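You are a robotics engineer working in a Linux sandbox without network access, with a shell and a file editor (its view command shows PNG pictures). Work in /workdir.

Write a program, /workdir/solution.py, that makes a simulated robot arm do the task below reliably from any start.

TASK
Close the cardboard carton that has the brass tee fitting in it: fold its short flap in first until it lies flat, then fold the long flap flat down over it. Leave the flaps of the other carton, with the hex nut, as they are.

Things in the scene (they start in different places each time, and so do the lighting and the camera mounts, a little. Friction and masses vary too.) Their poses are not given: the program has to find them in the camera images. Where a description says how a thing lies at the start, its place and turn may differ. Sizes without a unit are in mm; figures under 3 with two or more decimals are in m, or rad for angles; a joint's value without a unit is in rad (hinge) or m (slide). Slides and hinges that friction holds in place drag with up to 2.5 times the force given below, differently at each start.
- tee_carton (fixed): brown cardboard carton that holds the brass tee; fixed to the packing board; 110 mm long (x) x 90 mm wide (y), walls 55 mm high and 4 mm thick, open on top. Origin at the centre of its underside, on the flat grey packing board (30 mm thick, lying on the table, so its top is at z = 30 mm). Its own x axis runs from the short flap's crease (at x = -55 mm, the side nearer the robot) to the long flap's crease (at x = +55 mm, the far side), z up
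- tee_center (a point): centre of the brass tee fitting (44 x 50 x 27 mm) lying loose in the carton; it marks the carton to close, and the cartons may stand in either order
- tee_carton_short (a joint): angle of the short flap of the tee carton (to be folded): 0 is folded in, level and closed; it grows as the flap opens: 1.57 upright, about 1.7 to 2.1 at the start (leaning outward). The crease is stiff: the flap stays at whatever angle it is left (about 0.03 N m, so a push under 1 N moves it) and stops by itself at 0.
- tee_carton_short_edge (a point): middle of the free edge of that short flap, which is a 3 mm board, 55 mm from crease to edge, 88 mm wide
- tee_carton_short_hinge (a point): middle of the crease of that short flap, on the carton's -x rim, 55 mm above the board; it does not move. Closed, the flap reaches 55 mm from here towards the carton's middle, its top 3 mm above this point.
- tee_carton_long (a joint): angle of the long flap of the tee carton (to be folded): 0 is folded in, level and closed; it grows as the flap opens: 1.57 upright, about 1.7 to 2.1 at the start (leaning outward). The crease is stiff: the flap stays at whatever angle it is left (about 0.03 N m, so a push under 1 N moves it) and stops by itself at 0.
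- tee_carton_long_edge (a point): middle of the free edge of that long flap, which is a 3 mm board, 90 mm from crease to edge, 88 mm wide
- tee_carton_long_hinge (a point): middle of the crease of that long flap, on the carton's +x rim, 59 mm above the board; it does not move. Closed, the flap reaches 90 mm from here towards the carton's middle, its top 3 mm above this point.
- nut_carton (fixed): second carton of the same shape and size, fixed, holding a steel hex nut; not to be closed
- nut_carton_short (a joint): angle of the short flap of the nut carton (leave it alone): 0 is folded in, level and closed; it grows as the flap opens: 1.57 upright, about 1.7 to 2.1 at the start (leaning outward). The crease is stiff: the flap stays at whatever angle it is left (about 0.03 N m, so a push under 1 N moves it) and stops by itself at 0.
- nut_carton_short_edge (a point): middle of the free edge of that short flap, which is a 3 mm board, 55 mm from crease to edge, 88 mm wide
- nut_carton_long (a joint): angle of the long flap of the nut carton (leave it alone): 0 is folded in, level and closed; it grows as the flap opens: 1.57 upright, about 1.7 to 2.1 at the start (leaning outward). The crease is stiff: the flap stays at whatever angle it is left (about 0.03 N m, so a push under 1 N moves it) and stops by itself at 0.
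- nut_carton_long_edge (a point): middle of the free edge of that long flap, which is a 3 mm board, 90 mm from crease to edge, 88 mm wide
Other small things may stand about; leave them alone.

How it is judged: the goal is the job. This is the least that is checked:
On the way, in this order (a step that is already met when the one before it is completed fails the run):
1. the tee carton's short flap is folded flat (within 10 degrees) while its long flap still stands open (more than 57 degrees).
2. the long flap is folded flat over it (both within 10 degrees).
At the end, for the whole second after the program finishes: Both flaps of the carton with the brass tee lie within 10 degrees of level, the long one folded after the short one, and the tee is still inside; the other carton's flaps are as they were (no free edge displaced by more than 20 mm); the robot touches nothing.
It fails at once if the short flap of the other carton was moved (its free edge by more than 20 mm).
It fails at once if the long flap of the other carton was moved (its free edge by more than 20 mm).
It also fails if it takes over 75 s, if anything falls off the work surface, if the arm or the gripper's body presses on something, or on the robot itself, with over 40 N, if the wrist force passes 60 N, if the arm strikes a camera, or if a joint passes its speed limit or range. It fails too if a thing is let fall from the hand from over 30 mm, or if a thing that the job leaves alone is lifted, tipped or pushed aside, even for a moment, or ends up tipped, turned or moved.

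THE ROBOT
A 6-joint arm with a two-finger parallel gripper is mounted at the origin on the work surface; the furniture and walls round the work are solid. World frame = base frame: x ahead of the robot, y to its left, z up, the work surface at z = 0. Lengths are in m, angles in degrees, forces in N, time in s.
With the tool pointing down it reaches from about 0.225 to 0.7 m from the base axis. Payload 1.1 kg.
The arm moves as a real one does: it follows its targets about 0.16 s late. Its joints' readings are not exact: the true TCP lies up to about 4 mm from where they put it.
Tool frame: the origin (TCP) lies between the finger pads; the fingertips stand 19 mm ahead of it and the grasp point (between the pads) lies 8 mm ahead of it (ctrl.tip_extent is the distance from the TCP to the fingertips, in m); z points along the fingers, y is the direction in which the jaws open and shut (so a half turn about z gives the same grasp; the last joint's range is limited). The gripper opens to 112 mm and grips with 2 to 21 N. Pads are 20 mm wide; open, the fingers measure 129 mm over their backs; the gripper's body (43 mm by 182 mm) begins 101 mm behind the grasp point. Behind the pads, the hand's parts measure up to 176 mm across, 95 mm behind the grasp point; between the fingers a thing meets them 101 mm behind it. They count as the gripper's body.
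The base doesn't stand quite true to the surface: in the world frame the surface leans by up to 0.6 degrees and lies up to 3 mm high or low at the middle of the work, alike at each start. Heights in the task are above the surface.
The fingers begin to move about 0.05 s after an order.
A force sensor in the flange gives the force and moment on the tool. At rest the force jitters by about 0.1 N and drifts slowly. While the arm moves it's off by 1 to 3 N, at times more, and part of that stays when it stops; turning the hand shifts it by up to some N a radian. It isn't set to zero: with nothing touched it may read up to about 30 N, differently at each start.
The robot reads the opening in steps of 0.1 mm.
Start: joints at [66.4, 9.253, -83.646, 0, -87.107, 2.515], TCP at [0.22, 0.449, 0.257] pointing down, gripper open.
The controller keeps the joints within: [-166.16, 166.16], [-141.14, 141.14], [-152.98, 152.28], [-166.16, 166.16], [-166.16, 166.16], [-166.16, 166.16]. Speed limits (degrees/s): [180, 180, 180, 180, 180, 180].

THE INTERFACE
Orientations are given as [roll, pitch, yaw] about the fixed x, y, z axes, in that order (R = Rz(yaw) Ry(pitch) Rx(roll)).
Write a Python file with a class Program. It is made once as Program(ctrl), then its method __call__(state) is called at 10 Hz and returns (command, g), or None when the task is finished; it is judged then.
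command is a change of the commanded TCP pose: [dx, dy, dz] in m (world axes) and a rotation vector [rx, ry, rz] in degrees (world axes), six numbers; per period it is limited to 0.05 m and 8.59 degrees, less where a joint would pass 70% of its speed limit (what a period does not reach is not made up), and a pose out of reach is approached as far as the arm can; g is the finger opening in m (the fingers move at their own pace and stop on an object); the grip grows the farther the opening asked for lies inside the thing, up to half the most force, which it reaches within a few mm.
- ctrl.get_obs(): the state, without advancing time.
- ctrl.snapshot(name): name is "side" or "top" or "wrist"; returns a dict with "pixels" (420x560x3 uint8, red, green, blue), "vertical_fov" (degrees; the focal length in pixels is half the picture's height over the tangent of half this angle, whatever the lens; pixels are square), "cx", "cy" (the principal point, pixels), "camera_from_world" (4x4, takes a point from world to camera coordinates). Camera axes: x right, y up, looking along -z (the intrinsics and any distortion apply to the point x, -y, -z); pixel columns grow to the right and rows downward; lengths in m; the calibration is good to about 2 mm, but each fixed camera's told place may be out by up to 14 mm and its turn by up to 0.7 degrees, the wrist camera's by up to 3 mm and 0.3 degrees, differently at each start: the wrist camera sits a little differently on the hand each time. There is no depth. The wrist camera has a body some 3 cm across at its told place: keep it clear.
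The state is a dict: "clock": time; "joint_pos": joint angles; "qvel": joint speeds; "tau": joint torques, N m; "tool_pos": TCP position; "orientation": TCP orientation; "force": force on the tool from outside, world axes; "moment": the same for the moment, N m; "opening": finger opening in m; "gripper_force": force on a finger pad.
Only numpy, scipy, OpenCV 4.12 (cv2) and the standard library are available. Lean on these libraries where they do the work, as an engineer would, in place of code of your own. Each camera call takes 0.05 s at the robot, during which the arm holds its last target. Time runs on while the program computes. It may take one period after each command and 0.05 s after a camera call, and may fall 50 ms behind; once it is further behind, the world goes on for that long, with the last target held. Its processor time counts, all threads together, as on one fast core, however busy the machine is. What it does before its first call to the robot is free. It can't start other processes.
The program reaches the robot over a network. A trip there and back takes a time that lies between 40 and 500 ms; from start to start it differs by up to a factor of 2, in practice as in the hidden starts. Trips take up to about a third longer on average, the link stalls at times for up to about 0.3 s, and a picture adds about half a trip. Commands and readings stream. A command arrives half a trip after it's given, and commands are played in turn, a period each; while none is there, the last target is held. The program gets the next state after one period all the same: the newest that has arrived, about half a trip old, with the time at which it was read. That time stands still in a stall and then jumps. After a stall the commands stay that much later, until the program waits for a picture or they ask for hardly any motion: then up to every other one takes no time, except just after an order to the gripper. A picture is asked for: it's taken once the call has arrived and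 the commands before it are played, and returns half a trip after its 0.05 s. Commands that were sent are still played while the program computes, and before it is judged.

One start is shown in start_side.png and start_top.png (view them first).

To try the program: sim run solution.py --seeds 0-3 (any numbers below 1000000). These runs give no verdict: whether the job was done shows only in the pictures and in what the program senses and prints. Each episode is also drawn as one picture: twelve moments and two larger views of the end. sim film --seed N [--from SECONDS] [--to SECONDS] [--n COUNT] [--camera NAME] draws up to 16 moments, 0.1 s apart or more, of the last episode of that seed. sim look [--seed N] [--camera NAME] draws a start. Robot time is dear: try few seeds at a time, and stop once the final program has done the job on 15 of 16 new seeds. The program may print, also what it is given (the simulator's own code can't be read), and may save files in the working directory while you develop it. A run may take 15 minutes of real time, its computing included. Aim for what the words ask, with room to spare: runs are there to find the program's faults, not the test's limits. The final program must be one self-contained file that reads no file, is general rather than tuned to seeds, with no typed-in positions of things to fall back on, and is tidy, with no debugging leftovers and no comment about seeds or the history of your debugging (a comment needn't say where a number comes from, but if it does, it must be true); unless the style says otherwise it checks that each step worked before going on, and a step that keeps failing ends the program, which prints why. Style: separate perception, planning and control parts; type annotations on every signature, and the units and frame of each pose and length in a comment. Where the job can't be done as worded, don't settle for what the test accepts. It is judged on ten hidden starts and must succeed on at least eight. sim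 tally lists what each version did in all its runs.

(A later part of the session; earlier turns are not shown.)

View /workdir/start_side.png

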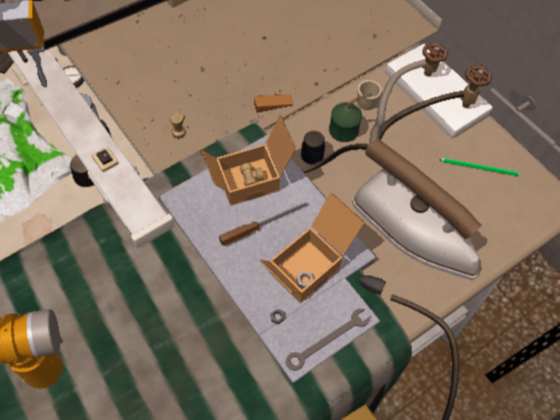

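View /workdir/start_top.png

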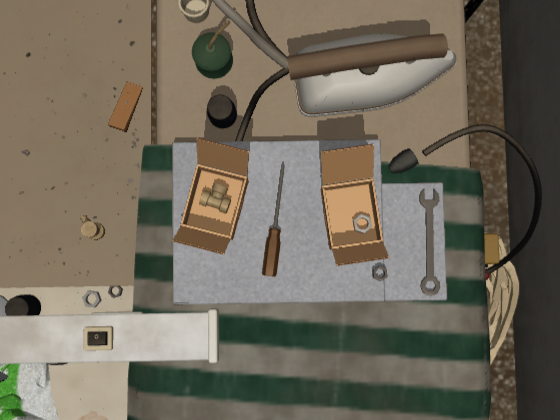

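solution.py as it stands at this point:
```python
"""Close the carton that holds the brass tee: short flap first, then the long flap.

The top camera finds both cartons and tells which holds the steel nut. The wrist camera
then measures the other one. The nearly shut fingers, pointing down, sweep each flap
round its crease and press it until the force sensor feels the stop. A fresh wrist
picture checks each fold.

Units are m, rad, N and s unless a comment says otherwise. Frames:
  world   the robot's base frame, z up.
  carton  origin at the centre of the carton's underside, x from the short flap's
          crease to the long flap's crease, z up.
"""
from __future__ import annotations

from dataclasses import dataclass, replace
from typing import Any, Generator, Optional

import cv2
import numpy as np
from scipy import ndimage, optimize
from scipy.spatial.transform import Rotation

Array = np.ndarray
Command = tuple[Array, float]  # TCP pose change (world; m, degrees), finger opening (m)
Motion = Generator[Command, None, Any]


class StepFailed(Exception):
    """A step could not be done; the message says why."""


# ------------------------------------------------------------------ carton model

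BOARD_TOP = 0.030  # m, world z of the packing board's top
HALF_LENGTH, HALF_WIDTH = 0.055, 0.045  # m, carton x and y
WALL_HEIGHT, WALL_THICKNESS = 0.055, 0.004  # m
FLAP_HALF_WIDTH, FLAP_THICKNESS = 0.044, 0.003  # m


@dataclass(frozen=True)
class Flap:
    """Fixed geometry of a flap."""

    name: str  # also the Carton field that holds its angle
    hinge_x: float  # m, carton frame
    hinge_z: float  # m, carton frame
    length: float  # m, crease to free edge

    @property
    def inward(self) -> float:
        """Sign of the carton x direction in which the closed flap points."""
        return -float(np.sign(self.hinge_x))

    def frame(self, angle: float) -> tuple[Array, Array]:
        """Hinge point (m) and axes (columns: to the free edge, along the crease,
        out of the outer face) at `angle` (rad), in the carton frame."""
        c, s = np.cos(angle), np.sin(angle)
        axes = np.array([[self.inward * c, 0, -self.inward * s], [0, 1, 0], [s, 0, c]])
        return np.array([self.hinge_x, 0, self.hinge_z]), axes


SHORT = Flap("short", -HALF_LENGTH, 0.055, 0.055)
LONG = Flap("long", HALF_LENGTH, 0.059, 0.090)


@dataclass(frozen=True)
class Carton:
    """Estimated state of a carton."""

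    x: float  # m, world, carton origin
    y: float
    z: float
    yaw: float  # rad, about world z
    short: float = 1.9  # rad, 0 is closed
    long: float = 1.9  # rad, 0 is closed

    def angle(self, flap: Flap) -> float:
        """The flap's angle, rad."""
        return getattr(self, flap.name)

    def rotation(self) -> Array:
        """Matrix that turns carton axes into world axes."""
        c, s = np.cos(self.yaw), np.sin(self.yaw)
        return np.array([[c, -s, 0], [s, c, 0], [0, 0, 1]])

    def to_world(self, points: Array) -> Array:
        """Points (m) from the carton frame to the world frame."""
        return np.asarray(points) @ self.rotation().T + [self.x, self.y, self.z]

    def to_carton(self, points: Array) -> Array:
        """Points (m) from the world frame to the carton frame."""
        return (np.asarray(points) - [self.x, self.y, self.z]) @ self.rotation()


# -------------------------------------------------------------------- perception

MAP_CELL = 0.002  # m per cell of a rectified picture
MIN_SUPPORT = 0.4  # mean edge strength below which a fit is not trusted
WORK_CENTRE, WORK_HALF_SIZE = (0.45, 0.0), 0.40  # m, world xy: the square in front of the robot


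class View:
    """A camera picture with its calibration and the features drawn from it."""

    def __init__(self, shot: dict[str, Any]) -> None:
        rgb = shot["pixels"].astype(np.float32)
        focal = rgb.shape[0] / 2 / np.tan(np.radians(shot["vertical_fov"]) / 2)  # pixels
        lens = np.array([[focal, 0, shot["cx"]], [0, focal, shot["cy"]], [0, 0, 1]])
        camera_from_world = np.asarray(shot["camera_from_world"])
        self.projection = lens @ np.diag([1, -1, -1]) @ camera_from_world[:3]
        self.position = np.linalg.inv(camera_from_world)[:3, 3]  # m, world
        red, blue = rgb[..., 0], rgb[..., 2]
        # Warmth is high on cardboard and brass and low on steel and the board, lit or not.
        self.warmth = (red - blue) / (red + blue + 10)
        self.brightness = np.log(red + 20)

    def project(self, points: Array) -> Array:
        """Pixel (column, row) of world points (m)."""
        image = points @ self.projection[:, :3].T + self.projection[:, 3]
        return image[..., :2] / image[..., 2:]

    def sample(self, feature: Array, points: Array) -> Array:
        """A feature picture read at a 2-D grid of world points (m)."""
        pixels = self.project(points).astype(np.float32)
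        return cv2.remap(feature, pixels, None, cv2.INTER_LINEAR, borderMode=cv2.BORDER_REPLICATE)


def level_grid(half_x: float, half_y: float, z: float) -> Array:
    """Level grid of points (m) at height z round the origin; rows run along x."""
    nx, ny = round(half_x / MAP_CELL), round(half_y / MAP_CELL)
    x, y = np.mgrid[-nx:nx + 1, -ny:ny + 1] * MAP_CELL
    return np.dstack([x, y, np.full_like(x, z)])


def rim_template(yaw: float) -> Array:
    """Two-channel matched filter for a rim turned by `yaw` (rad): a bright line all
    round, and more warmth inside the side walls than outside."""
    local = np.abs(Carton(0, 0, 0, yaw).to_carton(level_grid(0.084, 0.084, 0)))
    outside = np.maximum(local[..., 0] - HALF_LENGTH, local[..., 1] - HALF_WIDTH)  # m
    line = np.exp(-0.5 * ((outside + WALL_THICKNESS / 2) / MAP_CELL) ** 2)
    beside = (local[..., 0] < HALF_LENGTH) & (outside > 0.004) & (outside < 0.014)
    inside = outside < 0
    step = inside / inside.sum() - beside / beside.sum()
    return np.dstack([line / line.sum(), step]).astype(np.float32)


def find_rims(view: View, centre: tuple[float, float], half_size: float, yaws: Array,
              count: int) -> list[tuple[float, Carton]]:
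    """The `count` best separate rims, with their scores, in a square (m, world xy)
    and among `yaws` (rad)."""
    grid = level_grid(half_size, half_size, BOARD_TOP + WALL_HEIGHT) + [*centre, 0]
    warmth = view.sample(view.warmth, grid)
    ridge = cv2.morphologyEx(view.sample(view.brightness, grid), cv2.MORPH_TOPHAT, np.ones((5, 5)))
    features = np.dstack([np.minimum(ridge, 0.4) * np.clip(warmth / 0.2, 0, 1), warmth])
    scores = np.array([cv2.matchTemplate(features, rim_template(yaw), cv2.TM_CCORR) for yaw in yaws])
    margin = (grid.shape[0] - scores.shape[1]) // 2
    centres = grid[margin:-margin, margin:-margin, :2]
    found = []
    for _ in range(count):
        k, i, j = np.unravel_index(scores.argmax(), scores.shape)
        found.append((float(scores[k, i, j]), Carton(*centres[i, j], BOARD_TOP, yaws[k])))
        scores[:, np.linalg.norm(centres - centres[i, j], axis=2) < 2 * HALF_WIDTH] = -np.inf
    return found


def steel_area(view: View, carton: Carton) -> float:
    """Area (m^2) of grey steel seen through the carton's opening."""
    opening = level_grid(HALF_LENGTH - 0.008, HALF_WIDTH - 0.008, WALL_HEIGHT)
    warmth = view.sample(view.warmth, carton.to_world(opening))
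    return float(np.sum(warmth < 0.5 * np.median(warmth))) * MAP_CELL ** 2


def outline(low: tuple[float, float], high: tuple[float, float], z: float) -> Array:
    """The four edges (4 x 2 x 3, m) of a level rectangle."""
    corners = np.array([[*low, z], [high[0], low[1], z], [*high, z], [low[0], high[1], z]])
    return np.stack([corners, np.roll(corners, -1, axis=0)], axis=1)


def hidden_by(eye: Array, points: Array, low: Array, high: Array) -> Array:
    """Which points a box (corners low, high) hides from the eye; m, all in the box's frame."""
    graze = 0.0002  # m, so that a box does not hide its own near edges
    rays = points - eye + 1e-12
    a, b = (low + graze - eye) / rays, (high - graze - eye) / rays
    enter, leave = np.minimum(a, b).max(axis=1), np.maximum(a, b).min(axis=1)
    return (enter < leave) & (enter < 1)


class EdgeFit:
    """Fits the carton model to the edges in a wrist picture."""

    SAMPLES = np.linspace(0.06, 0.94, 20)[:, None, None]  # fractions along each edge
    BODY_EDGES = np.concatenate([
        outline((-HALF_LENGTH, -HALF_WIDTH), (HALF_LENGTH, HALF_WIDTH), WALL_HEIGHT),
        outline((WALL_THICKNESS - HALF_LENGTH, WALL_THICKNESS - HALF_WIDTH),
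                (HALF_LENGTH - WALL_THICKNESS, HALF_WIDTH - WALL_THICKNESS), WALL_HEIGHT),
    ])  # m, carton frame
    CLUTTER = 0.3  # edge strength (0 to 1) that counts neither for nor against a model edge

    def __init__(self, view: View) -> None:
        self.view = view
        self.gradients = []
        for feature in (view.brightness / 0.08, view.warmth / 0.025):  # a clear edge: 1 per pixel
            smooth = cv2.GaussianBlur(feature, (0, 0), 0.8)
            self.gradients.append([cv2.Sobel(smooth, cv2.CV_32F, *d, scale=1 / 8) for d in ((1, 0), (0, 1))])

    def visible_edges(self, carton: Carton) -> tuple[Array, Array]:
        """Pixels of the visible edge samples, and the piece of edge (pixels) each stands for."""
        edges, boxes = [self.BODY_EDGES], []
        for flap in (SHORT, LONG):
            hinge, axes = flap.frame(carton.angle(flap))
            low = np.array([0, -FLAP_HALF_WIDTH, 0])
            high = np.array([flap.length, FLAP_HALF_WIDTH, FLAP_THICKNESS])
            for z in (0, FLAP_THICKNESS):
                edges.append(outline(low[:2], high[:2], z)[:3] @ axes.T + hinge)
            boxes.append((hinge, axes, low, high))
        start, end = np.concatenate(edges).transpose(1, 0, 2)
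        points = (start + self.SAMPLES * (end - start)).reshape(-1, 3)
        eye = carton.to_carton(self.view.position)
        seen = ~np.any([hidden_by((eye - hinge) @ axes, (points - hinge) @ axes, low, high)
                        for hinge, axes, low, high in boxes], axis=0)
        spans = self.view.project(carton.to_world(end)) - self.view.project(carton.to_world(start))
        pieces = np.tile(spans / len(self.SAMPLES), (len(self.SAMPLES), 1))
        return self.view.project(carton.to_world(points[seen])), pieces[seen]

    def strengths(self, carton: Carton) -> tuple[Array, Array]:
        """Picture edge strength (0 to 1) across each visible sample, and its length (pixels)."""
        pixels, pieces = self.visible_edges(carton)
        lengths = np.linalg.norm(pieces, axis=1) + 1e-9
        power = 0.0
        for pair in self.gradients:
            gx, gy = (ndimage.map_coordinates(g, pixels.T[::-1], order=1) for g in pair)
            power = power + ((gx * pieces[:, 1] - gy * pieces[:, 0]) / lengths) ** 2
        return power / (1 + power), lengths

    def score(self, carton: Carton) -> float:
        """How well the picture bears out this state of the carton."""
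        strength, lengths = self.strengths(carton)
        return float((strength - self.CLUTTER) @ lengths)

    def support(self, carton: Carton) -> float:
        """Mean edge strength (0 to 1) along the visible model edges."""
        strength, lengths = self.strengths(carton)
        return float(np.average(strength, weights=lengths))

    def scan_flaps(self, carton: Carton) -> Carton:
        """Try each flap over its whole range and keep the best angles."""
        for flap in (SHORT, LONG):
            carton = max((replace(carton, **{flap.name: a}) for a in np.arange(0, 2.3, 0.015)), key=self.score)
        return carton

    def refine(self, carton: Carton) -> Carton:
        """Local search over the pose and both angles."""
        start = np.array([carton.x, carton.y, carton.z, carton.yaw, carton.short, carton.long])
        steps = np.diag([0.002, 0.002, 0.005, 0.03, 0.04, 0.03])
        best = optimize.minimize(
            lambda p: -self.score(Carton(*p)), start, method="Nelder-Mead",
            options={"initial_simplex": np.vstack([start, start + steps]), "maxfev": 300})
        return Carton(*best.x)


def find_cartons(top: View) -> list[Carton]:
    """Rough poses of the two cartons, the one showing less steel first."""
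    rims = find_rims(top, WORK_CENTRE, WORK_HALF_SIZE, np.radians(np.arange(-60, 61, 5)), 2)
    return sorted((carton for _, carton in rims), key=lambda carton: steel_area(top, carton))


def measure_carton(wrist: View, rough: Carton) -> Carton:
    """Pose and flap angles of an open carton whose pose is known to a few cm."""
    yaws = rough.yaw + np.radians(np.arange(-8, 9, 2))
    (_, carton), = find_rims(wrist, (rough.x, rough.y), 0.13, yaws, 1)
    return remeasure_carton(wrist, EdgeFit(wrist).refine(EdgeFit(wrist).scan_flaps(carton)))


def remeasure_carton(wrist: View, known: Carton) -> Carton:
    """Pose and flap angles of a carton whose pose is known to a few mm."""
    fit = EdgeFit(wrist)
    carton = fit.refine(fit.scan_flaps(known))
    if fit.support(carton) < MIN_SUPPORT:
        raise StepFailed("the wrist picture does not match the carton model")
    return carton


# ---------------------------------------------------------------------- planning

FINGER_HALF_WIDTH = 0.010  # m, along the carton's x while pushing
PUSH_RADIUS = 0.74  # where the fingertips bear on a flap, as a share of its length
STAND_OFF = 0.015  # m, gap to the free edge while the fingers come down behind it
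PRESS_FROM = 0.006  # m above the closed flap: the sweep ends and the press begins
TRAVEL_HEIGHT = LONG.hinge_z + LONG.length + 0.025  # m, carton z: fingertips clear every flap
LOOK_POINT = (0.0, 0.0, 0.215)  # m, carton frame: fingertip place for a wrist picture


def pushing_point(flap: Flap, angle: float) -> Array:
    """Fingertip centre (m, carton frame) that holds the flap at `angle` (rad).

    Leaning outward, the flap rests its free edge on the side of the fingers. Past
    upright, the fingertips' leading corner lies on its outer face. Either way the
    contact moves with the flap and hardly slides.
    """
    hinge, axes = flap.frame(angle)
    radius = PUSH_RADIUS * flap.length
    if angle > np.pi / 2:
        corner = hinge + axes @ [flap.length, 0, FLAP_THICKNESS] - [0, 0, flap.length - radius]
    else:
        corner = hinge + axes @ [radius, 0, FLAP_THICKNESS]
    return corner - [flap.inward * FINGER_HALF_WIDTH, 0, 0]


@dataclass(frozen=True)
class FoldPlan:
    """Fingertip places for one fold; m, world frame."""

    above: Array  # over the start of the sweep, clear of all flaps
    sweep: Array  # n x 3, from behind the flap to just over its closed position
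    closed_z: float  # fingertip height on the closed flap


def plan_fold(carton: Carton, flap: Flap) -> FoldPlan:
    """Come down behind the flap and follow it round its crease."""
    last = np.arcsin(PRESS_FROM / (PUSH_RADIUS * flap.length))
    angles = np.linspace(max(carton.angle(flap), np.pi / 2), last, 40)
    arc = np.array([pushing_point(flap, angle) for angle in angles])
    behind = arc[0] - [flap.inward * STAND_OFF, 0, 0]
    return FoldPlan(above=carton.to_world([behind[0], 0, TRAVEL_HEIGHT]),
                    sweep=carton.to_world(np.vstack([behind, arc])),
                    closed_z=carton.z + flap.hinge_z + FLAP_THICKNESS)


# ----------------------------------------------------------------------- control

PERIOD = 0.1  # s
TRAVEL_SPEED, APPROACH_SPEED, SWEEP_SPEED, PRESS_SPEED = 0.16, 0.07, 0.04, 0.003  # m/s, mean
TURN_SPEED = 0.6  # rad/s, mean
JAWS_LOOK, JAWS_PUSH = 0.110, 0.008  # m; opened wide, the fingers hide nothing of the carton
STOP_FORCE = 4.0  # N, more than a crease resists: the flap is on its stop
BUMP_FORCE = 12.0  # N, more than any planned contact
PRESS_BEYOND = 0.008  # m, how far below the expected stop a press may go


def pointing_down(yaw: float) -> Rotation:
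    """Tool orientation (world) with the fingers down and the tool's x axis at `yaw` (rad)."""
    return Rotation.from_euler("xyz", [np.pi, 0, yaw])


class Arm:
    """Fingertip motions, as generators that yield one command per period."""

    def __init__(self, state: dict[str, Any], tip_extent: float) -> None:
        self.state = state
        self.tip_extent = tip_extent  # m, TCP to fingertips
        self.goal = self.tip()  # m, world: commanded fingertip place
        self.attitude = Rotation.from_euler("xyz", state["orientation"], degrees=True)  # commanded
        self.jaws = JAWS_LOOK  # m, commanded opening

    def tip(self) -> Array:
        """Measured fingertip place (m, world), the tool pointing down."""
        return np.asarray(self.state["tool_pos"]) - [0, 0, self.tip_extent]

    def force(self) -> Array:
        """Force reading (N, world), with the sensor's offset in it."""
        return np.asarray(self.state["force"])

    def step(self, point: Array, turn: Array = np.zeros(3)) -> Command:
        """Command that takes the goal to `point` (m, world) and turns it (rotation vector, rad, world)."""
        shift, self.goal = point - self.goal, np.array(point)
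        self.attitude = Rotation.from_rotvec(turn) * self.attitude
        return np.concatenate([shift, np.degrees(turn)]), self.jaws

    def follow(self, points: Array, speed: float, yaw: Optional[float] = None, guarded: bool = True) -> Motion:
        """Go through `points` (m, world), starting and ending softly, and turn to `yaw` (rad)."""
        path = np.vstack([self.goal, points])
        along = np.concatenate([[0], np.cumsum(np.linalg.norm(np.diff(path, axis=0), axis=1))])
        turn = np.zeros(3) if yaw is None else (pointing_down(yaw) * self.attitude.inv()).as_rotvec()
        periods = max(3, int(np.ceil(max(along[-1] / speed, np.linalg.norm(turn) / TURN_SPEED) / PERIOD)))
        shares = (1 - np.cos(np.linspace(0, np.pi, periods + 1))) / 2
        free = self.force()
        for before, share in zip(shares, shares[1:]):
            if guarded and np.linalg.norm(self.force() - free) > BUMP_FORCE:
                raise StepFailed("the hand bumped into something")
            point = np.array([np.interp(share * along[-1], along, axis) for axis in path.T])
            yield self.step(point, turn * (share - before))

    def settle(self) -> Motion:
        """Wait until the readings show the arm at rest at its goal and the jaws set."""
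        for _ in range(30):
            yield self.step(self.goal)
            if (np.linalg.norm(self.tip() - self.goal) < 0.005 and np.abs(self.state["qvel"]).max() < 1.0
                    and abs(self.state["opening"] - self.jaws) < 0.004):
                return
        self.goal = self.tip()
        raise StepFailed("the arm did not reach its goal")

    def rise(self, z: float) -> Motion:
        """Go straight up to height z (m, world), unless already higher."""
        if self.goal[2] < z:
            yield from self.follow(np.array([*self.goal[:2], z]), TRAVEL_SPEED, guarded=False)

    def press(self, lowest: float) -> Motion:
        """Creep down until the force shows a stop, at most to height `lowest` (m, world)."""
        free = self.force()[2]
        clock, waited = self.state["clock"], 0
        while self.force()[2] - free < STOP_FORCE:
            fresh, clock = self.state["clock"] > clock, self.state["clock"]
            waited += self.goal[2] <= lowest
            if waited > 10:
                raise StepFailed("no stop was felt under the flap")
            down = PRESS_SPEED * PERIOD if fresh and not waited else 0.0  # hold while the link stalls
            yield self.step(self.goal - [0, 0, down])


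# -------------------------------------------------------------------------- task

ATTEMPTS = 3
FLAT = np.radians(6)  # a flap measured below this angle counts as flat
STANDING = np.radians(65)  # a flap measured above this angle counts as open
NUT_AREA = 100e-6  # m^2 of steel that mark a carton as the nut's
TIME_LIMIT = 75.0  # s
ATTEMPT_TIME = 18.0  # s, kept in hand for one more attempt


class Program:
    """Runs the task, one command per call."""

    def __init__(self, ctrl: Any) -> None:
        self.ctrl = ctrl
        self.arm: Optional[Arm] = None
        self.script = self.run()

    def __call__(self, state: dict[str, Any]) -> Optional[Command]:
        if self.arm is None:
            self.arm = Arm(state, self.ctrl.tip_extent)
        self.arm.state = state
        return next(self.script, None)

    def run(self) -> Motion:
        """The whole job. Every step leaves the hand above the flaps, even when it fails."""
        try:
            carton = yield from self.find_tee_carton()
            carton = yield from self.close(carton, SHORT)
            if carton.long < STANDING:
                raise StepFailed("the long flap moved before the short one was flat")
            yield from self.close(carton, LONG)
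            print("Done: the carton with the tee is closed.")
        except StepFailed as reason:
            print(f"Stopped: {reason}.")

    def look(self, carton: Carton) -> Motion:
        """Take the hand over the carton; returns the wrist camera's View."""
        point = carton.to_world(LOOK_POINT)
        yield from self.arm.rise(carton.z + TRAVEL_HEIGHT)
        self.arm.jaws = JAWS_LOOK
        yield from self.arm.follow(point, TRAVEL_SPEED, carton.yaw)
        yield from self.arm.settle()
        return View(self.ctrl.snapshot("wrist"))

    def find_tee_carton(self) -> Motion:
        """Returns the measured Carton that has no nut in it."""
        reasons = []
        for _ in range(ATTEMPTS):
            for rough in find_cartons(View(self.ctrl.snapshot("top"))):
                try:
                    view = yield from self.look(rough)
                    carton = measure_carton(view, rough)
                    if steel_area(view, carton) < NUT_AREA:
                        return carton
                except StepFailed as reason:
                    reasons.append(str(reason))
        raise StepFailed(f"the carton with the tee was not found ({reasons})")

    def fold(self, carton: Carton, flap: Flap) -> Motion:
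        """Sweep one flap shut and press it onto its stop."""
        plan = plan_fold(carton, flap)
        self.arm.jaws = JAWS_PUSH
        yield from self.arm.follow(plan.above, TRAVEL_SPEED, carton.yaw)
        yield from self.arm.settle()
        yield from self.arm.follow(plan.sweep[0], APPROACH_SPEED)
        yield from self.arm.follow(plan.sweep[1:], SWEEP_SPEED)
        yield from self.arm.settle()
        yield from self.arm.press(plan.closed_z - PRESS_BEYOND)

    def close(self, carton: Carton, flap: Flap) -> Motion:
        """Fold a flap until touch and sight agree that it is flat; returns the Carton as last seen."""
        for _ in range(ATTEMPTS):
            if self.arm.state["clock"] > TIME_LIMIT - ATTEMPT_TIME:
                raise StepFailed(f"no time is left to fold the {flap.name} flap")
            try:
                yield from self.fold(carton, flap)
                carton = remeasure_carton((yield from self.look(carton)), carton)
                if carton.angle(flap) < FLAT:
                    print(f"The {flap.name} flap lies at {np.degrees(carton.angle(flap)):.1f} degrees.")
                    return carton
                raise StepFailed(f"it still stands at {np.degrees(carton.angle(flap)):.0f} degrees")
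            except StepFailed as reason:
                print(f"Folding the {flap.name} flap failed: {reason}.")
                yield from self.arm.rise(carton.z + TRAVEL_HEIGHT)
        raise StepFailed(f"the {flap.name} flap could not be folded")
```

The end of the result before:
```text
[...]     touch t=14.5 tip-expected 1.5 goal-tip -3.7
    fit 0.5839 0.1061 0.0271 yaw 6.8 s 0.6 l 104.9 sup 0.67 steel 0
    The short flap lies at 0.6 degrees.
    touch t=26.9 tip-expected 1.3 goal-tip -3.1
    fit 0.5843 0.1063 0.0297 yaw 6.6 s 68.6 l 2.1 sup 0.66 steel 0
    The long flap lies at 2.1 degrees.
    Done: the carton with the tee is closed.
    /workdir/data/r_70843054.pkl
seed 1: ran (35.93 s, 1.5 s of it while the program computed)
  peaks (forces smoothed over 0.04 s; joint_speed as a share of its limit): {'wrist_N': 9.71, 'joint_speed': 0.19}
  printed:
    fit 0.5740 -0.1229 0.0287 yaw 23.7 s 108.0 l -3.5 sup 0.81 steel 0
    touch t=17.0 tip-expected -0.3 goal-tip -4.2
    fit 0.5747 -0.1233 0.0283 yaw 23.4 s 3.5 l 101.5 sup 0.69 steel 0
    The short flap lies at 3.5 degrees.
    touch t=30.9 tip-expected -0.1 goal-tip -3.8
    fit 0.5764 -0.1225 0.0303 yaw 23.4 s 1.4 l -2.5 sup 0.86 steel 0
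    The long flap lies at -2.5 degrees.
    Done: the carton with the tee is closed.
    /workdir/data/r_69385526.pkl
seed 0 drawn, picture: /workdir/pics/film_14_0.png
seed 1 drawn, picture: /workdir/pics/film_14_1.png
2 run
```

```bash
cd /workdir; cat > ov.py <<'E'
import pickle,cv2,numpy as np,glob,sys,time
from solution import *
import solution
rows=[]
for f in sys.argv[1:]:
    d=pickle.load(open(f,'rb'));c=find_cartons(View(d['shots'][0][1]))[0];row=[]
    for i,(n,s) in enumerate(d['shots'][1:4]):
        v=View(s);t=time.process_time();c=(measure_carton if i==0 else remeasure_carton)(v,c)
        e=EdgeFit(v);print(f[-12:],i,f'{c.x:.4f} {c.y:.4f} {c.z:.4f} {np.degrees([c.yaw,c.short,c.long]).round(1)} {e.support(c):.2f} {e.score(c):.0f} t{time.process_time()-t:.2f}')
        im=cv2.resize(s['pixels'][:360,130:460,::-1],None,fx=2,fy=2,interpolation=cv2.INTER_CUBIC)
        for p in e.visible_edges(c)[0]: cv2.circle(im,(int((p[0]-130)*2+1),int(p[1]*2+1)),1,(255,255,0),-1)
        row.append(im)
    rows.append(np.hstack(row))
cv2.imwrite('m.png',np.vstack(rows[:2]))
E
python3 ov.py data/r_70843054.pkl data/r_69385526.pkl
python3 - <<'E'
import pickle,numpy as np
np.set_printoptions(precision=1,suppress=True,linewidth=150)
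L=pickle.load(open('/workdir/data/r_69385526.pkl','rb'))['log'];f0=L[0][0]['force']
for i,(s,g) in enumerate(L):
    if 10<s['clock']<18.5 and (i%2==0 or s['clock']>15.5): print(round(s['clock'],2),g*1e3,(s['tool_pos']-[0,0,.019])*1e3,s['force']-f0)
E
```

View /workdir/m.png

View /workdir/pics/film_14_1.png

```text
70843054.pkl 0 0.5840 0.1060 0.0271 [  7.  112.1 104.8] 0.72 686 t0.85
70843054.pkl 1 0.5839 0.1061 0.0271 [  6.8   0.6 104.9] 0.67 479 t0.45
70843054.pkl 2 0.5843 0.1063 0.0297 [ 6.6 68.6  2.1] 0.66 424 t0.40
69385526.pkl 0 0.5740 -0.1229 0.0287 [ 23.7 108.   -3.5] 0.81 742 t0.87
69385526.pkl 1 0.5747 -0.1233 0.0283 [ 23.4   3.5 101.5] 0.69 510 t0.40
69385526.pkl 2 0.5764 -0.1225 0.0303 [23.4  1.4 -2.5] 0.86 500 t0.39
10.14 [ 482.6 -163.1  122.2] [ 484.4 -164.4  197.4] [-2.2 -1.1  0.9]
10.38 [ 483.  -162.9  120.8] [ 484.4 -164.4  178.3] [-2.6 -0.7  0.7]
10.58 [ 486.  -161.6  120.8] [ 484.3 -164.4  156.9] [-2.4 -0.4  0.1]
10.8 [ 491.9 -159.   120.8] [ 484.3 -164.4  136.2] [-2.9 -0.4  0.2]
10.97 [ 499.9 -155.5  122.2] [ 484.3 -164.4  126. ] [-2.5 -0.6  0.8]
11.19 [ 509.7 -151.2  124.3] [ 484.5 -164.4  121.4] [-2.7 -0.6  0.4]
11.39 [ 520.7 -146.3  124. ] [ 485.  -163.2  119.4] [-2.4 -0.8  0. ]
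11.59 [ 531.4 -141.7  120.2] [ 490.4 -161.1  119.9] [-3.3 -0.8  0. ]
11.77 [ 540.  -137.8  113.6] [ 497.2 -158.4  120.9] [-3.  -0.7 -0.2]
11.94 [ 545.9 -135.3  105.9] [ 504.8 -155.3  123. ] [-3.7 -1.4  0.7]
12.21 [ 549.2 -133.8   99. ] [ 519.1 -149.2  124.4] [-3.8 -0.8  1.1]
12.4 [ 550.6 -133.2   94.3] [ 529.6 -144.7  121.9] [-3.4 -1.7  1.1]
12.49 [ 551.  -133.    92.7] [ 534.1 -142.7  119.6] [-3.7 -1.2  1.3]
12.77 [ 551.  -133.    92.7] [ 545.  -138.   110.1] [-3.7 -1.9  1.3]
13.0 [ 551.  -133.    92.7] [ 550.2 -135.7  101.4] [-2.9 -2.4  1.3]
13.18 [ 551.  -133.    92.7] [ 551.9 -134.9   96.9] [-3.2 -1.6  1. ]
13.41 [ 551.  -133.    92.7] [ 553.4 -134.3   94.2] [-3.5 -1.3  0.9]
13.55 [ 551.  -133.    92.4] [ 553.7 -134.2   93.9] [-3.2 -0.8  1.1]
13.78 [ 551.  -133.    91.8] [ 553.6 -134.1   93.5] [-2.7 -0.6  0.9]
13.97 [ 551.  -133.    91.2] [ 553.6 -134.1   93.2] [-2.4 -0.8  1. ]
14.18 [ 551.  -133.    90.6] [ 553.6 -134.1   93. ] [-2.4 -0.7  1.2]
14.4 [ 551. -133.   90.] [ 553.7 -134.1   92.7] [-2.8 -0.5  1.1]
14.59 [ 551.  -133.    89.4] [ 553.8 -134.    92. ] [-2.7 -0.3  0.8]
14.78 [ 551.  -133.    88.8] [ 553.7 -133.9   91.6] [-2.2 -0.9  1.2]
15.01 [ 551.  -133.    88.2] [ 553.3 -133.9   91. ] [-2.1 -1.1  1.2]
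15.16 [ 551.  -133.    87.6] [ 553.  -133.8   90.6] [-2.2 -1.   1.3]
15.41 [ 551. -133.   87.] [ 552.8 -133.7   89.7] [-1.9 -1.   1. ]
15.51 [ 551.  -133.    86.7] [ 552.9 -133.7   89.4] [-1.9 -0.9  1.1]
15.6 [ 551.  -133.    86.4] [ 552.9 -133.7   89.2] [-2.  -1.2  0.9]
15.71 [ 551.  -133.    86.1] [ 552.9 -133.6   88.8] [-2.4 -1.   0.8]
15.81 [ 551.  -133.    85.8] [ 552.9 -133.6   88.5] [-2.  -0.8  0.9]
15.91 [ 551.  -133.    85.5] [ 552.9 -133.6   88.2] [-2.4 -0.6  0.8]
16.01 [ 551.  -133.    85.2] [ 552.9 -133.6   87.9] [-2.5 -1.2  1. ]
16.09 [ 551.  -133.    84.9] [ 552.9 -133.6   87.7] [-2.6 -1.   1. ]
16.19 [ 551.  -133.    84.6] [ 552.8 -133.7   87.3] [-2.4 -0.7  1.1]
16.27 [ 551.  -133.    84.3] [ 552.7 -133.7   87.1] [-2.6 -0.2  1.2]
16.37 [ 551. -133.   84.] [ 552.7 -133.8   86.8] [-2.5 -0.4  1.2]
16.49 [ 551.  -133.    83.7] [ 552.7 -133.8   86.6] [-2.8  0.1  1.9]
16.61 [ 551.  -133.    83.4] [ 552.7 -133.8   86.5] [-2.9  0.2  2.4]
16.7 [ 551.  -133.    83.1] [ 552.7 -133.8   86.5] [-3.   0.4  3. ]
16.8 [ 551.  -133.    82.8] [ 552.7 -133.8   86.5] [-2.8  0.4  3.5]
16.89 [ 551.  -133.    82.5] [ 552.7 -133.8   86.5] [-2.6  0.7  4.3]
16.96 [ 551.  -133.    82.2] [ 552.7 -133.8   86.4] [-2.6  0.6  4.8]
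17.0 [ 551.  -133.    86.8] [ 552.7 -133.8   86.4] [-2.9  0.9  5.6]
17.1 [ 551.  -133.    99.9] [ 552.7 -133.8   86.4] [-3.4  1.1  6.5]
17.28 [ 551.  -133.   119.4] [ 552.8 -133.8   86.3] [-3.5  1.2  7.5]
17.38 [ 551.  -133.   142.5] [ 552.8 -133.8   86.3] [-4.   1.5  7.7]
17.51 [ 551.  -133.   165.5] [ 552.8 -133.8   86.3] [-4.2  1.4  8.2]
17.61 [ 551.  -133.   185.1] [ 552.8 -133.8   86.3] [-4.6  1.6  9. ]
17.69 [ 551.  -133.   198.2] [ 552.8 -133.8   86.3] [-4.6  1.7  9.2]
17.79 [ 551.  -133.   202.7] [ 552.8 -133.8   86.2] [-4.8  1.7  9.7]
17.9 [ 554.4 -131.5  208.8] [ 552.7 -133.8   86.3] [-2.5  1.2  7.1]
17.98 [ 562.5 -128.   223.2] [ 551.5 -134.1   86.9] [-2.8 -0.6 -0.6]
18.08 [ 570.7 -124.4  237.7] [ 546.8 -135.4   97.2] [-2.4 -0.5 -1.1]
18.17 [ 574.  -122.9  243.7] [ 548.8 -137.6  113.2] [-3.2 -0.7 -0.4]
18.27 [ 574.  -122.9  243.7] [ 549.7 -138.   135.4] [-2.5 -0.6 -0.2]
18.32 [ 574.  -122.9  243.7] [ 550.1 -137.8  146.6] [-2.3 -0.4 -0.4]
18.45 [ 574.  -122.9  243.7] [ 550.9 -137.5  173.6] [-3.1 -0.6  0.3]
```

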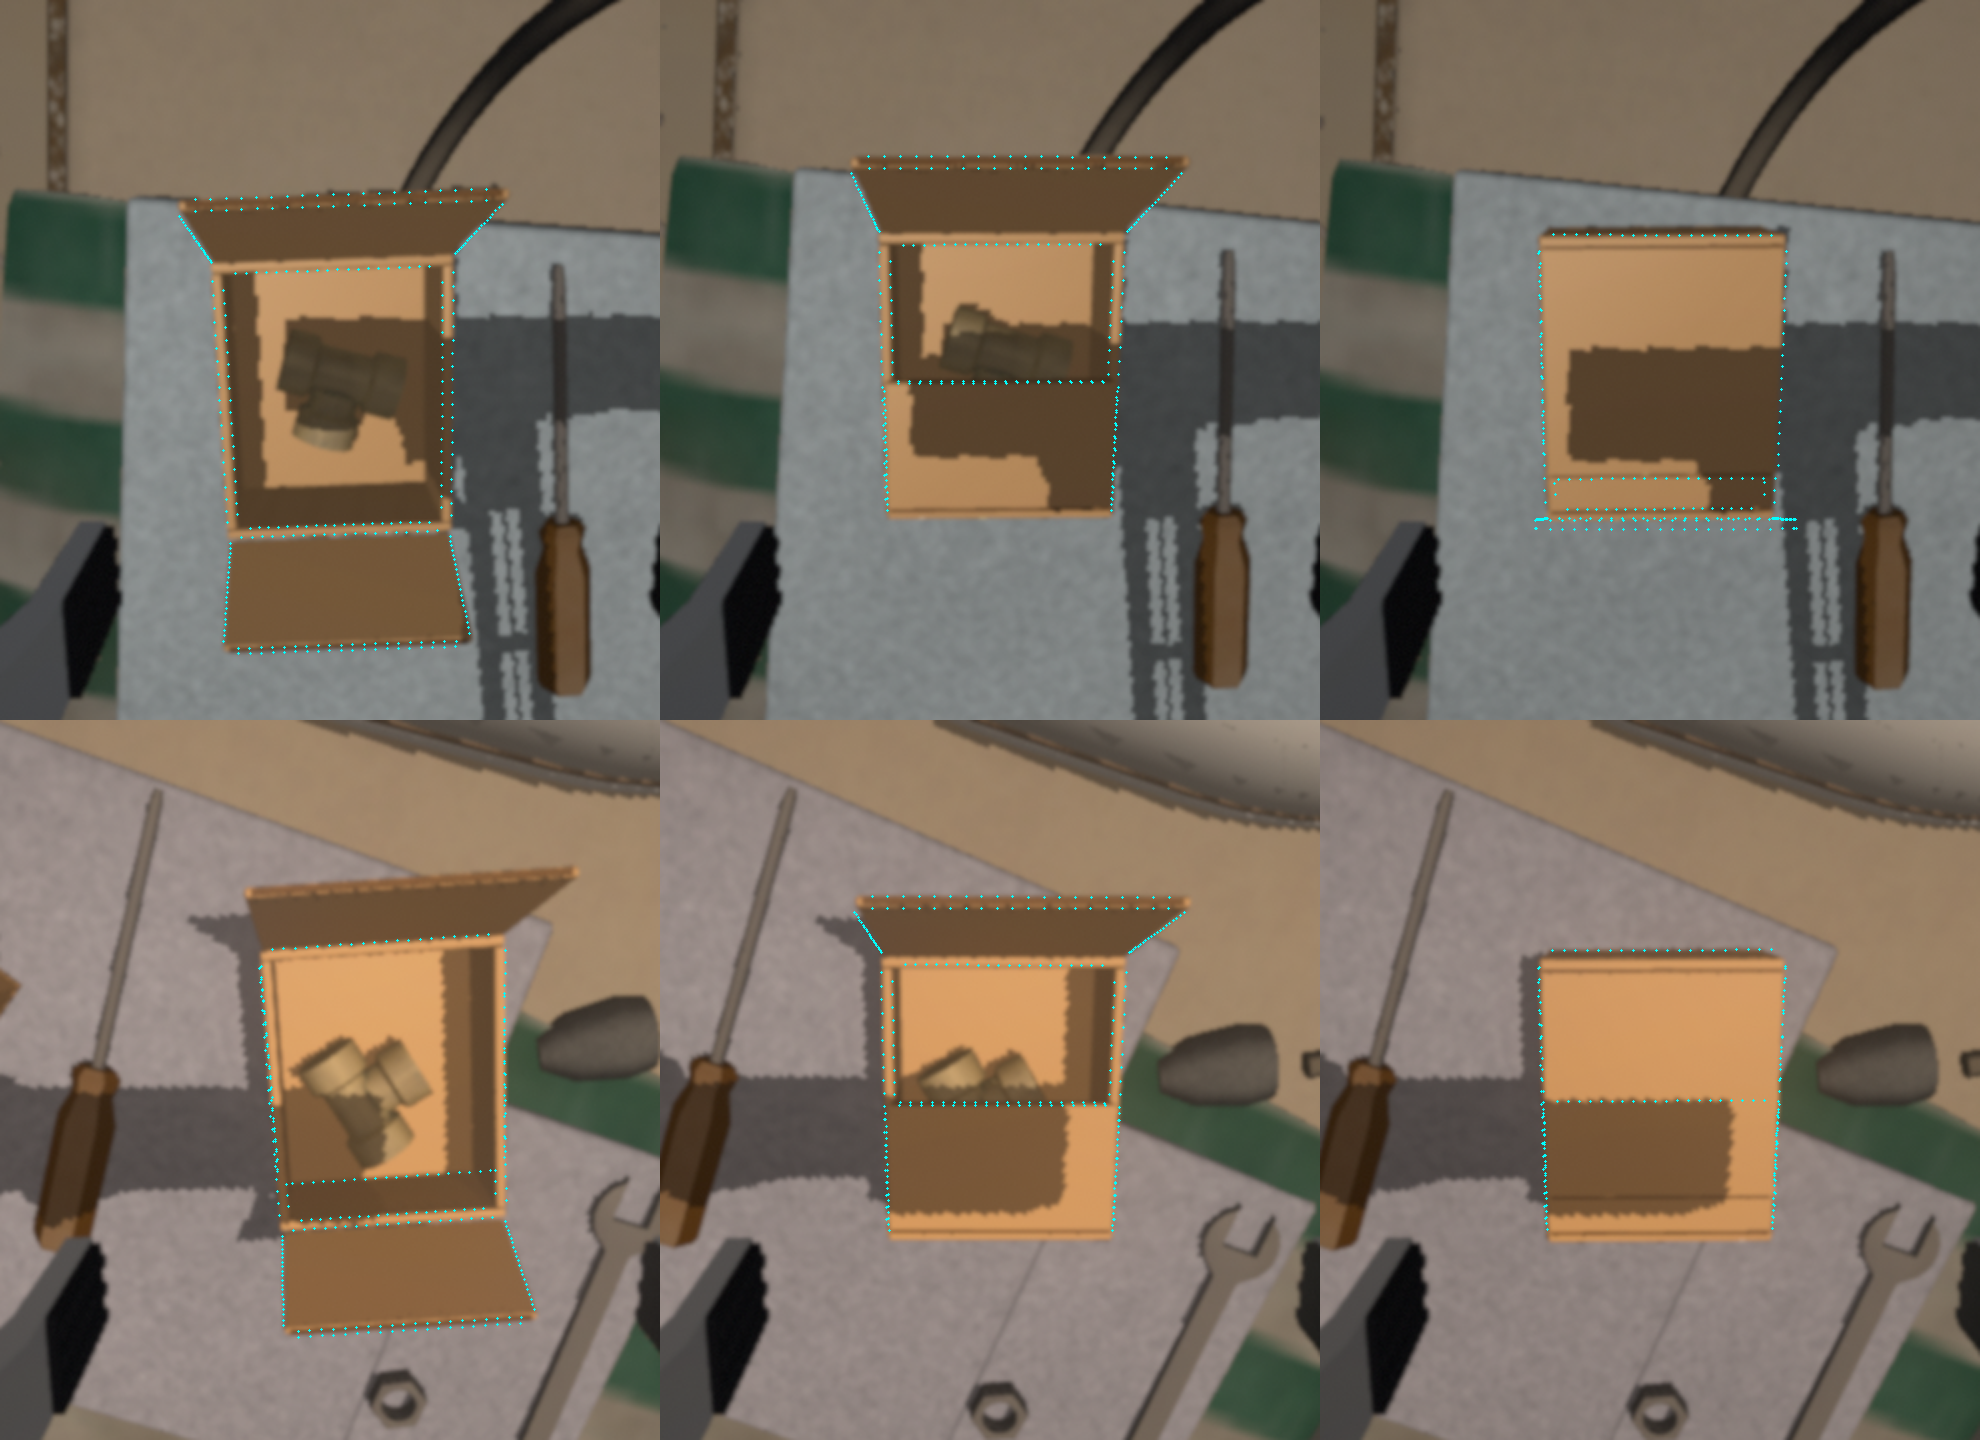

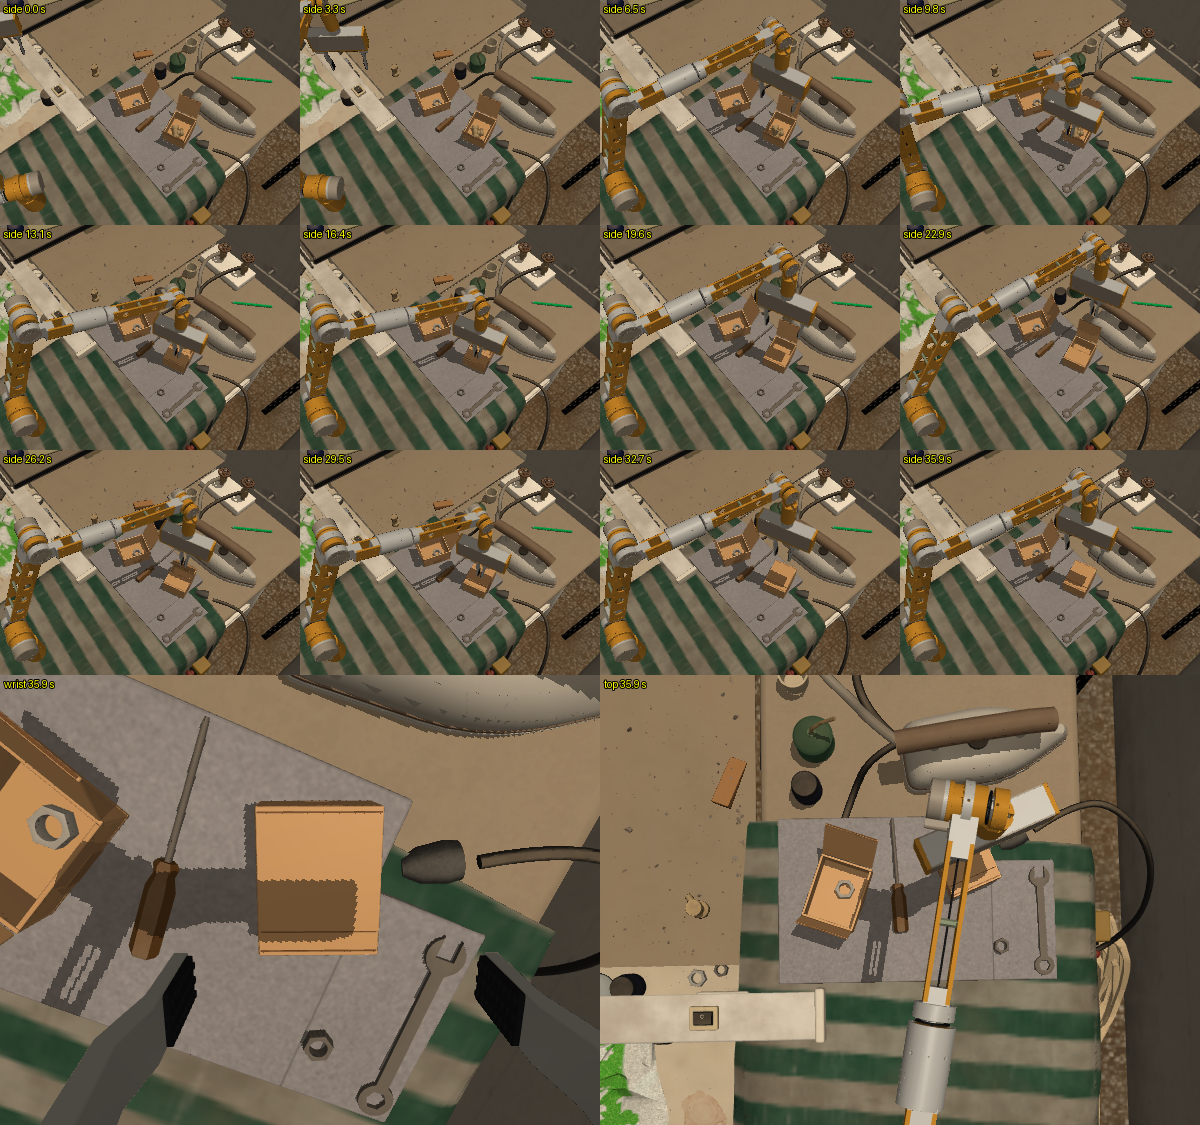

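```bash
cd /workdir; python3 - <<'E'
s=open('solution.py').read()
def rep(a,b):
    global s
    assert s.count(a)==1,a
    s=s.replace(a,b)
a=s.index('        edges, boxes = [self.BODY_EDGES], []');b=s.index('        spans = self.view')
s=s[:a]+'''        eye = carton.to_carton(self.view.position)
        edges = [self.BODY_EDGES]
        for flap in (SHORT, LONG):
            hinge, axes = flap.frame(carton.angle(flap))
            near = FLAP_THICKNESS if (eye - hinge) @ axes[:, 2] > 0 else 0.0
            face = outline((0, -FLAP_HALF_WIDTH), (flap.length, FLAP_HALF_WIDTH), near)
            far_free_edge = face[1:2] + [0, 0, FLAP_THICKNESS - 2 * near]
            edges.append(np.concatenate([face, far_free_edge]) @ axes.T + hinge)
        start, end = np.concatenate(edges).transpose(1, 0, 2)
        points = (start + self.SAMPLES * (end - start)).reshape(-1, 3)
        owner = np.tile(np.repeat(np.arange(len(edges)), [len(e) for e in edges]), len(self.SAMPLES))
        seen = np.ones(len(points), bool)
        for index, flap in enumerate((SHORT, LONG), 1):
            seen &= (owner == index) | ~hidden_by_flap(flap, carton.angle(flap), eye, points)
'''+s[b:]
a=s.index('def hidden_by(');b=s.index('class EdgeFit')
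s=s[:a]+'''def hidden_by_flap(flap: Flap, angle: float, eye: Array, points: Array) -> Array:
    """Which points the flap, at `angle` (rad), hides from the eye; m, carton frame."""
    fringe = 0.002  # m; an edge this close to the flap's own merges with it in the picture
    low = np.array([-fringe, -FLAP_HALF_WIDTH - fringe, 0])
    high = np.array([flap.length + fringe, FLAP_HALF_WIDTH + fringe, FLAP_THICKNESS])
    hinge, axes = flap.frame(angle)
    origin, rays = (eye - hinge) @ axes, (points - eye) @ axes + 1e-12
    a, b = (low - origin) / rays, (high - origin) / rays
    enter, leave = np.minimum(a, b).max(axis=1), np.maximum(a, b).min(axis=1)
    return (enter < leave) & (enter < 1)


'''+s[b:]
a=s.index('    def scan_flaps');b=s.index('    def refine')
s=s[:a]+'''    def scan(self, carton: Carton, flap: Flap, lowest: float) -> Carton:
        """Try the flap at every angle from `lowest` (rad) up and keep the best."""
        angles = np.arange(lowest, WIDEST, 0.015)
        return max((replace(carton, **{flap.name: angle}) for angle in angles), key=self.score)

'''+s[b:]
rep('''start, method="Nelder-Mead",''','''start, method="Nelder-Mead",
            bounds=[(None, None)] * 4 + [(0, None)] * 2,''')
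rep('''        return Carton(*best.x)
''','''        return Carton(*best.x)

    def checked(self, carton: Carton) -> Carton:
        """The carton, provided the picture bears it out."""
        if self.support(carton) < MIN_SUPPORT:
            raise StepFailed("the wrist picture does not match the carton model")
        return carton
''')
rep('''    return remeasure_carton(wrist, EdgeFit(wrist).refine(EdgeFit(wrist).scan_flaps(carton)))
''','''    fit = EdgeFit(wrist)
    for _ in range(2):
        for flap in (SHORT, LONG):
            carton = fit.scan(carton, flap, np.pi / 2)
        carton = fit.refine(carton)
    return fit.checked(carton)
''')
a=s.index('def remeasure_carton');b=s.index('# ---------------------------------------------------------------------- planning')
s=s[:a]+'''def remeasure_carton(wrist: View, known: Carton, moved: Flap) -> Carton:
    """Pose and flap angles of a measured carton after one flap has been pushed."""
    fit = EdgeFit(wrist)
    return fit.checked(fit.refine(fit.scan(known, moved, 0.0)))


'''+s[b:]
rep('MIN_SUPPORT = 0.4 ','WIDEST = 2.3  # rad, the search for a flap ends here\nMIN_SUPPORT = 0.4 ')
rep('''wrist picture


def pushing''','''wrist picture
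LOOK_TURN = np.radians(20)  # hand against carton, so that its shadow's edges cross the flaps' edges


def pushing''')
rep('TRAVEL_SPEED, carton.yaw)\n        yield from self.arm.settle()\n        return View','TRAVEL_SPEED, carton.yaw + LOOK_TURN)\n        yield from self.arm.settle()\n        return View')
rep('BUMP_FORCE = 12.0  # N, more than any planned contact','BUMP_FORCE = 15.0  # N, more than a crease and the sensor\'s errors in motion together')
rep('''TRAVEL_SPEED, guarded=False)
''','''TRAVEL_SPEED, guarded=False)
            yield from self.settle()
''')
rep('if self.goal[2] < z:','if self.goal[2] < z - 0.005:')
rep('range(30)','range(40)');rep('self.goal) < 0.005','self.goal) < 0.008')
a=s.index('        for _ in range(ATTEMPTS):\n            if self.arm.state')
s=s[:a]+'''        for _ in range(ATTEMPTS):
            if self.arm.state["clock"] > TIME_LIMIT - ATTEMPT_TIME:
                raise StepFailed(f"no time is left to fold the {flap.name} flap")
            try:
                yield from self.fold(carton, flap)
                felt = True
            except StepFailed as reason:
                print(f"Folding the {flap.name} flap failed: {reason}.")
                felt = False
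            try:
                carton = remeasure_carton((yield from self.look(carton)), carton, flap)
            except StepFailed as reason:
                print(f"Checking the {flap.name} flap failed: {reason}.")
                continue
            print(f"The {flap.name} flap is seen at {np.degrees(carton.angle(flap)):.1f} degrees.")
            if felt and carton.angle(flap) < FLAT:
                return carton
        raise StepFailed(f"the {flap.name} flap could not be folded flat")
'''
rep('FLAT = np.radians(6)','FLAT = np.radians(10)')
open('solution.py','w').write(s)
d=open('devtail.py').read()
a=d.index('_rm=');b=d.index('_pr=')
d=d[:a]+'''_ck=EdgeFit.checked
def _c(e,c):
    print(f'fit {c.x:.4f} {c.y:.4f} {c.z:.4f} yaw {np.degrees(c.yaw):.1f} s {np.degrees(c.short):.1f} l {np.degrees(c.long):.1f} sup {e.support(c):.2f} steel {steel_area(e.view,c)*1e6:.0f}'); return _ck(e,c)
EdgeFit.checked=_c
'''+d[b:]
open('devtail.py','w').write(d)
o=open('ov.py').read().replace("(measure_carton if i==0 else remeasure_carton)(v,c)","measure_carton(v,c) if i==0 else remeasure_carton(v,c,[SHORT,LONG][i-1])")
o=o.replace("        im=cv2","""        if i:
            fl=[SHORT,LONG][i-1];A=np.arange(0,130,1.);S=np.array([e.score(replace(c,**{fl.name:a})) for a in np.radians(A)]);k=S[10:].argmax()+10;print('      flat',S[:10].max().round(),'rival',S[k].round(),'at',A[k])
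        im=cv2""")
open('ov.py','w').write(o)
E
python3 ov.py data/r_70843054.pkl data/r_69385526.pkl; cat solution.py devtail.py > dev.py; sim run dev.py --seeds 2-7
```

```text
70843054.pkl 0 0.5844 0.1060 0.0278 [  7.  112.  104.6] 0.73 741 t0.66
70843054.pkl 1 0.5845 0.1063 0.0281 [  6.8   2.1 104.4] 0.67 520 t0.30
      flat 519.0 rival 502.0 at 66.0
70843054.pkl 2 0.5847 0.1062 0.0292 [ 6.6  0.  93.6] 0.52 309 t0.28
      flat 281.0 rival 269.0 at 94.0
69385526.pkl 0 0.5738 -0.1231 0.0280 [ 23.6 108.2 102.2] 0.72 737 t0.57
69385526.pkl 1 0.5741 -0.1236 0.0290 [ 23.5   0.6 101.9] 0.70 552 t0.23
      flat 550.0 rival 502.0 at 69.0
69385526.pkl 2 0.5743 -0.1235 0.0269 [23.3  0.  93.5] 0.57 364 t0.21
      flat 248.0 rival 321.0 at 94.0
seed 2: ran (35.26 s, 0.95 s of it while the program computed)
  peaks (forces smoothed over 0.04 s; joint_speed as a share of its limit): {'wrist_N': 9.65, 'joint_speed': 0.28}
  printed:
    fit 0.5449 0.0801 0.0284 yaw -28.6 s 114.7 l 106.3 sup 0.79 steel 0
    touch t=15.1 tip-expected 0.5 goal-tip -3.8
    fit 0.5447 0.0803 0.0286 yaw -28.6 s 0.0 l 106.5 sup 0.77 steel 0
    The short flap is seen at 0.0 degrees.
    touch t=29.5 tip-expected 0.1 goal-tip -3.4
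    fit 0.5457 0.0807 0.0297 yaw -28.7 s 0.5 l 5.0 sup 0.70 steel 0
    The long flap is seen at 5.0 degrees.
    Done: the carton with the tee is closed.
    /workdir/data/r_73241802.pkl
seed 3: ran (68.18 s, 1.38 s of it while the program computed)
  peaks (forces smoothed over 0.04 s; joint_speed as a share of its limit): {'wrist_N': 9.92, 'joint_speed': 0.27}
  printed:
    fit 0.5161 -0.1056 0.0285 yaw 1.2 s 114.5 l 114.2 sup 0.71 steel 0
    touch t=16.8 tip-expected 0.4 goal-tip -3.5
    fit 0.5164 -0.1054 0.0292 yaw 1.0 s 3.3 l 114.1 sup 0.67 steel 0
    The short flap is seen at 3.3 degrees.
    touch t=31.7 tip-expected -0.5 goal-tip -3.4
    fit 0.5171 -0.1051 0.0325 yaw 1.5 s 0.1 l 92.4 sup 0.57 steel 0
    The long flap is seen at 92.4 degrees.
    touch t=46.9 tip-expected -3.7 goal-tip -3.8
    fit 0.5171 -0.1050 0.0329 yaw 1.5 s 0.0 l 92.4 sup 0.55 steel 0
    The long flap is seen at 92.4 degrees.
    touch t=62.1 tip-expected -4.1 goal-tip -3.7
    fit 0.5171 -0.1050 0.0333 yaw 1.3 s 0.1 l 92.4 sup 0.56 steel 0
    The long flap is seen at 92.4 degrees.
    Stopped: the long flap could not be folded flat.
    /workdir/data/r_67775722.pkl
seed 4: ran (31.02 s, 1.02 s of it while the program computed)
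  peaks (forces smoothed over 0.04 s; joint_speed as a share of its limit): {'wrist_N': 8.41, 'joint_speed': 0.3}
  printed:
    fit 0.5116 0.1106 0.0269 yaw -9.8 s 120.5 l 101.5 sup 0.79 steel 0
    touch t=13.4 tip-expected 2.5 goal-tip -2.8
    fit 0.5108 0.1105 0.0262 yaw -9.8 s 0.1 l 102.1 sup 0.77 steel 0
    The short flap is seen at 0.1 degrees.
    touch t=25.8 tip-expected 2.8 goal-tip -3.4
    fit 0.5116 0.1113 0.0275 yaw -9.9 s 0.0 l 4.5 sup 0.69 steel 0
    The long flap is seen at 4.5 degrees.
    Done: the carton with the tee is closed.
    /workdir/data/r_70806185.pkl
seed 5: ran (35.18 s, 1.02 s of it while the program computed)
  peaks (forces smoothed over 0.04 s; joint_speed as a share of its limit): {'wrist_N': 10.63, 'joint_speed': 0.27}
  printed:
    fit 0.4834 -0.1285 0.0269 yaw -28.5 s 110.2 l 113.2 sup 0.78 steel 0
    touch t=15.5 tip-expected 2.3 goal-tip -3.0
    fit 0.4837 -0.1287 0.0269 yaw -28.5 s 3.2 l 112.9 sup 0.76 steel 0
    The short flap is seen at 3.2 degrees.
    touch t=29.2 tip-expected 2.0 goal-tip -3.6
    fit 0.4851 -0.1290 0.0289 yaw -28.6 s 4.2 l 0.0 sup 0.79 steel 0
    The long flap is seen at 0.0 degrees.
    Done: the carton with the tee is closed.
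    /workdir/data/r_67400337.pkl
seed 6: ran (34.78 s, 0.7 s of it while the program computed)
  peaks (forces smoothed over 0.04 s; joint_speed as a share of its limit): {'wrist_N': 9.51, 'joint_speed': 0.27}
  printed:
    fit 0.4891 0.0833 0.0306 yaw -2.9 s 103.8 l 116.9 sup 0.78 steel 0
    touch t=14.4 tip-expected -1.1 goal-tip -3.1
    fit 0.4891 0.0828 0.0295 yaw -2.8 s 4.3 l 117.0 sup 0.76 steel 0
    The short flap is seen at 4.3 degrees.
    touch t=29.3 tip-expected -0.2 goal-tip -3.1
    fit 0.4905 0.0835 0.0327 yaw -2.7 s 4.2 l 0.1 sup 0.81 steel 0
    The long flap is seen at 0.1 degrees.
    Done: the carton with the tee is closed.
    /workdir/data/r_60306274.pkl
seed 7: ran (66.24 s, 1.53 s of it while the program computed)
  peaks (forces smoothed over 0.04 s; joint_speed as a share of its limit): {'wrist_N': 10.01, 'joint_speed': 0.27}
  printed:
    fit 0.5072 -0.0727 0.0288 yaw 2.7 s 117.5 l 111.8 sup 0.80 steel 0
    touch t=16.3 tip-expected 0.4 goal-tip -3.7
    fit 0.5072 -0.0725 0.0293 yaw 2.6 s 1.7 l 111.8 sup 0.77 steel 0
    The short flap is seen at 1.7 degrees.
    touch t=31.0 tip-expected -0.4 goal-tip -3.5
    fit 0.5077 -0.0726 0.0313 yaw 2.5 s 2.1 l 92.3 sup 0.53 steel 0
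    The long flap is seen at 92.3 degrees.
    touch t=45.9 tip-expected -2.5 goal-tip -3.5
    fit 0.5078 -0.0722 0.0312 yaw 2.7 s 1.5 l 92.4 sup 0.53 steel 0
    The long flap is seen at 92.4 degrees.
    touch t=60.4 tip-expected -2.3 goal-tip -3.4
    fit 0.5078 -0.0725 0.0314 yaw 2.7 s 2.0 l 92.4 sup 0.53 steel 0
    The long flap is seen at 92.4 degrees.
    Stopped: the long flap could not be folded flat.
    /workdir/data/r_59133173.pkl
seed 2 drawn, picture: /workdir/pics/film_20_2.png
seed 3 drawn, picture: /workdir/pics/film_20_3.png
seed 4 drawn, picture: /workdir/pics/film_20_4.png
seed 5 drawn, picture: /workdir/pics/film_20_5.png
seed 6 drawn, picture: /workdir/pics/film_20_6.png
seed 7 drawn, picture: /workdir/pics/film_20_7.png
6 run
```

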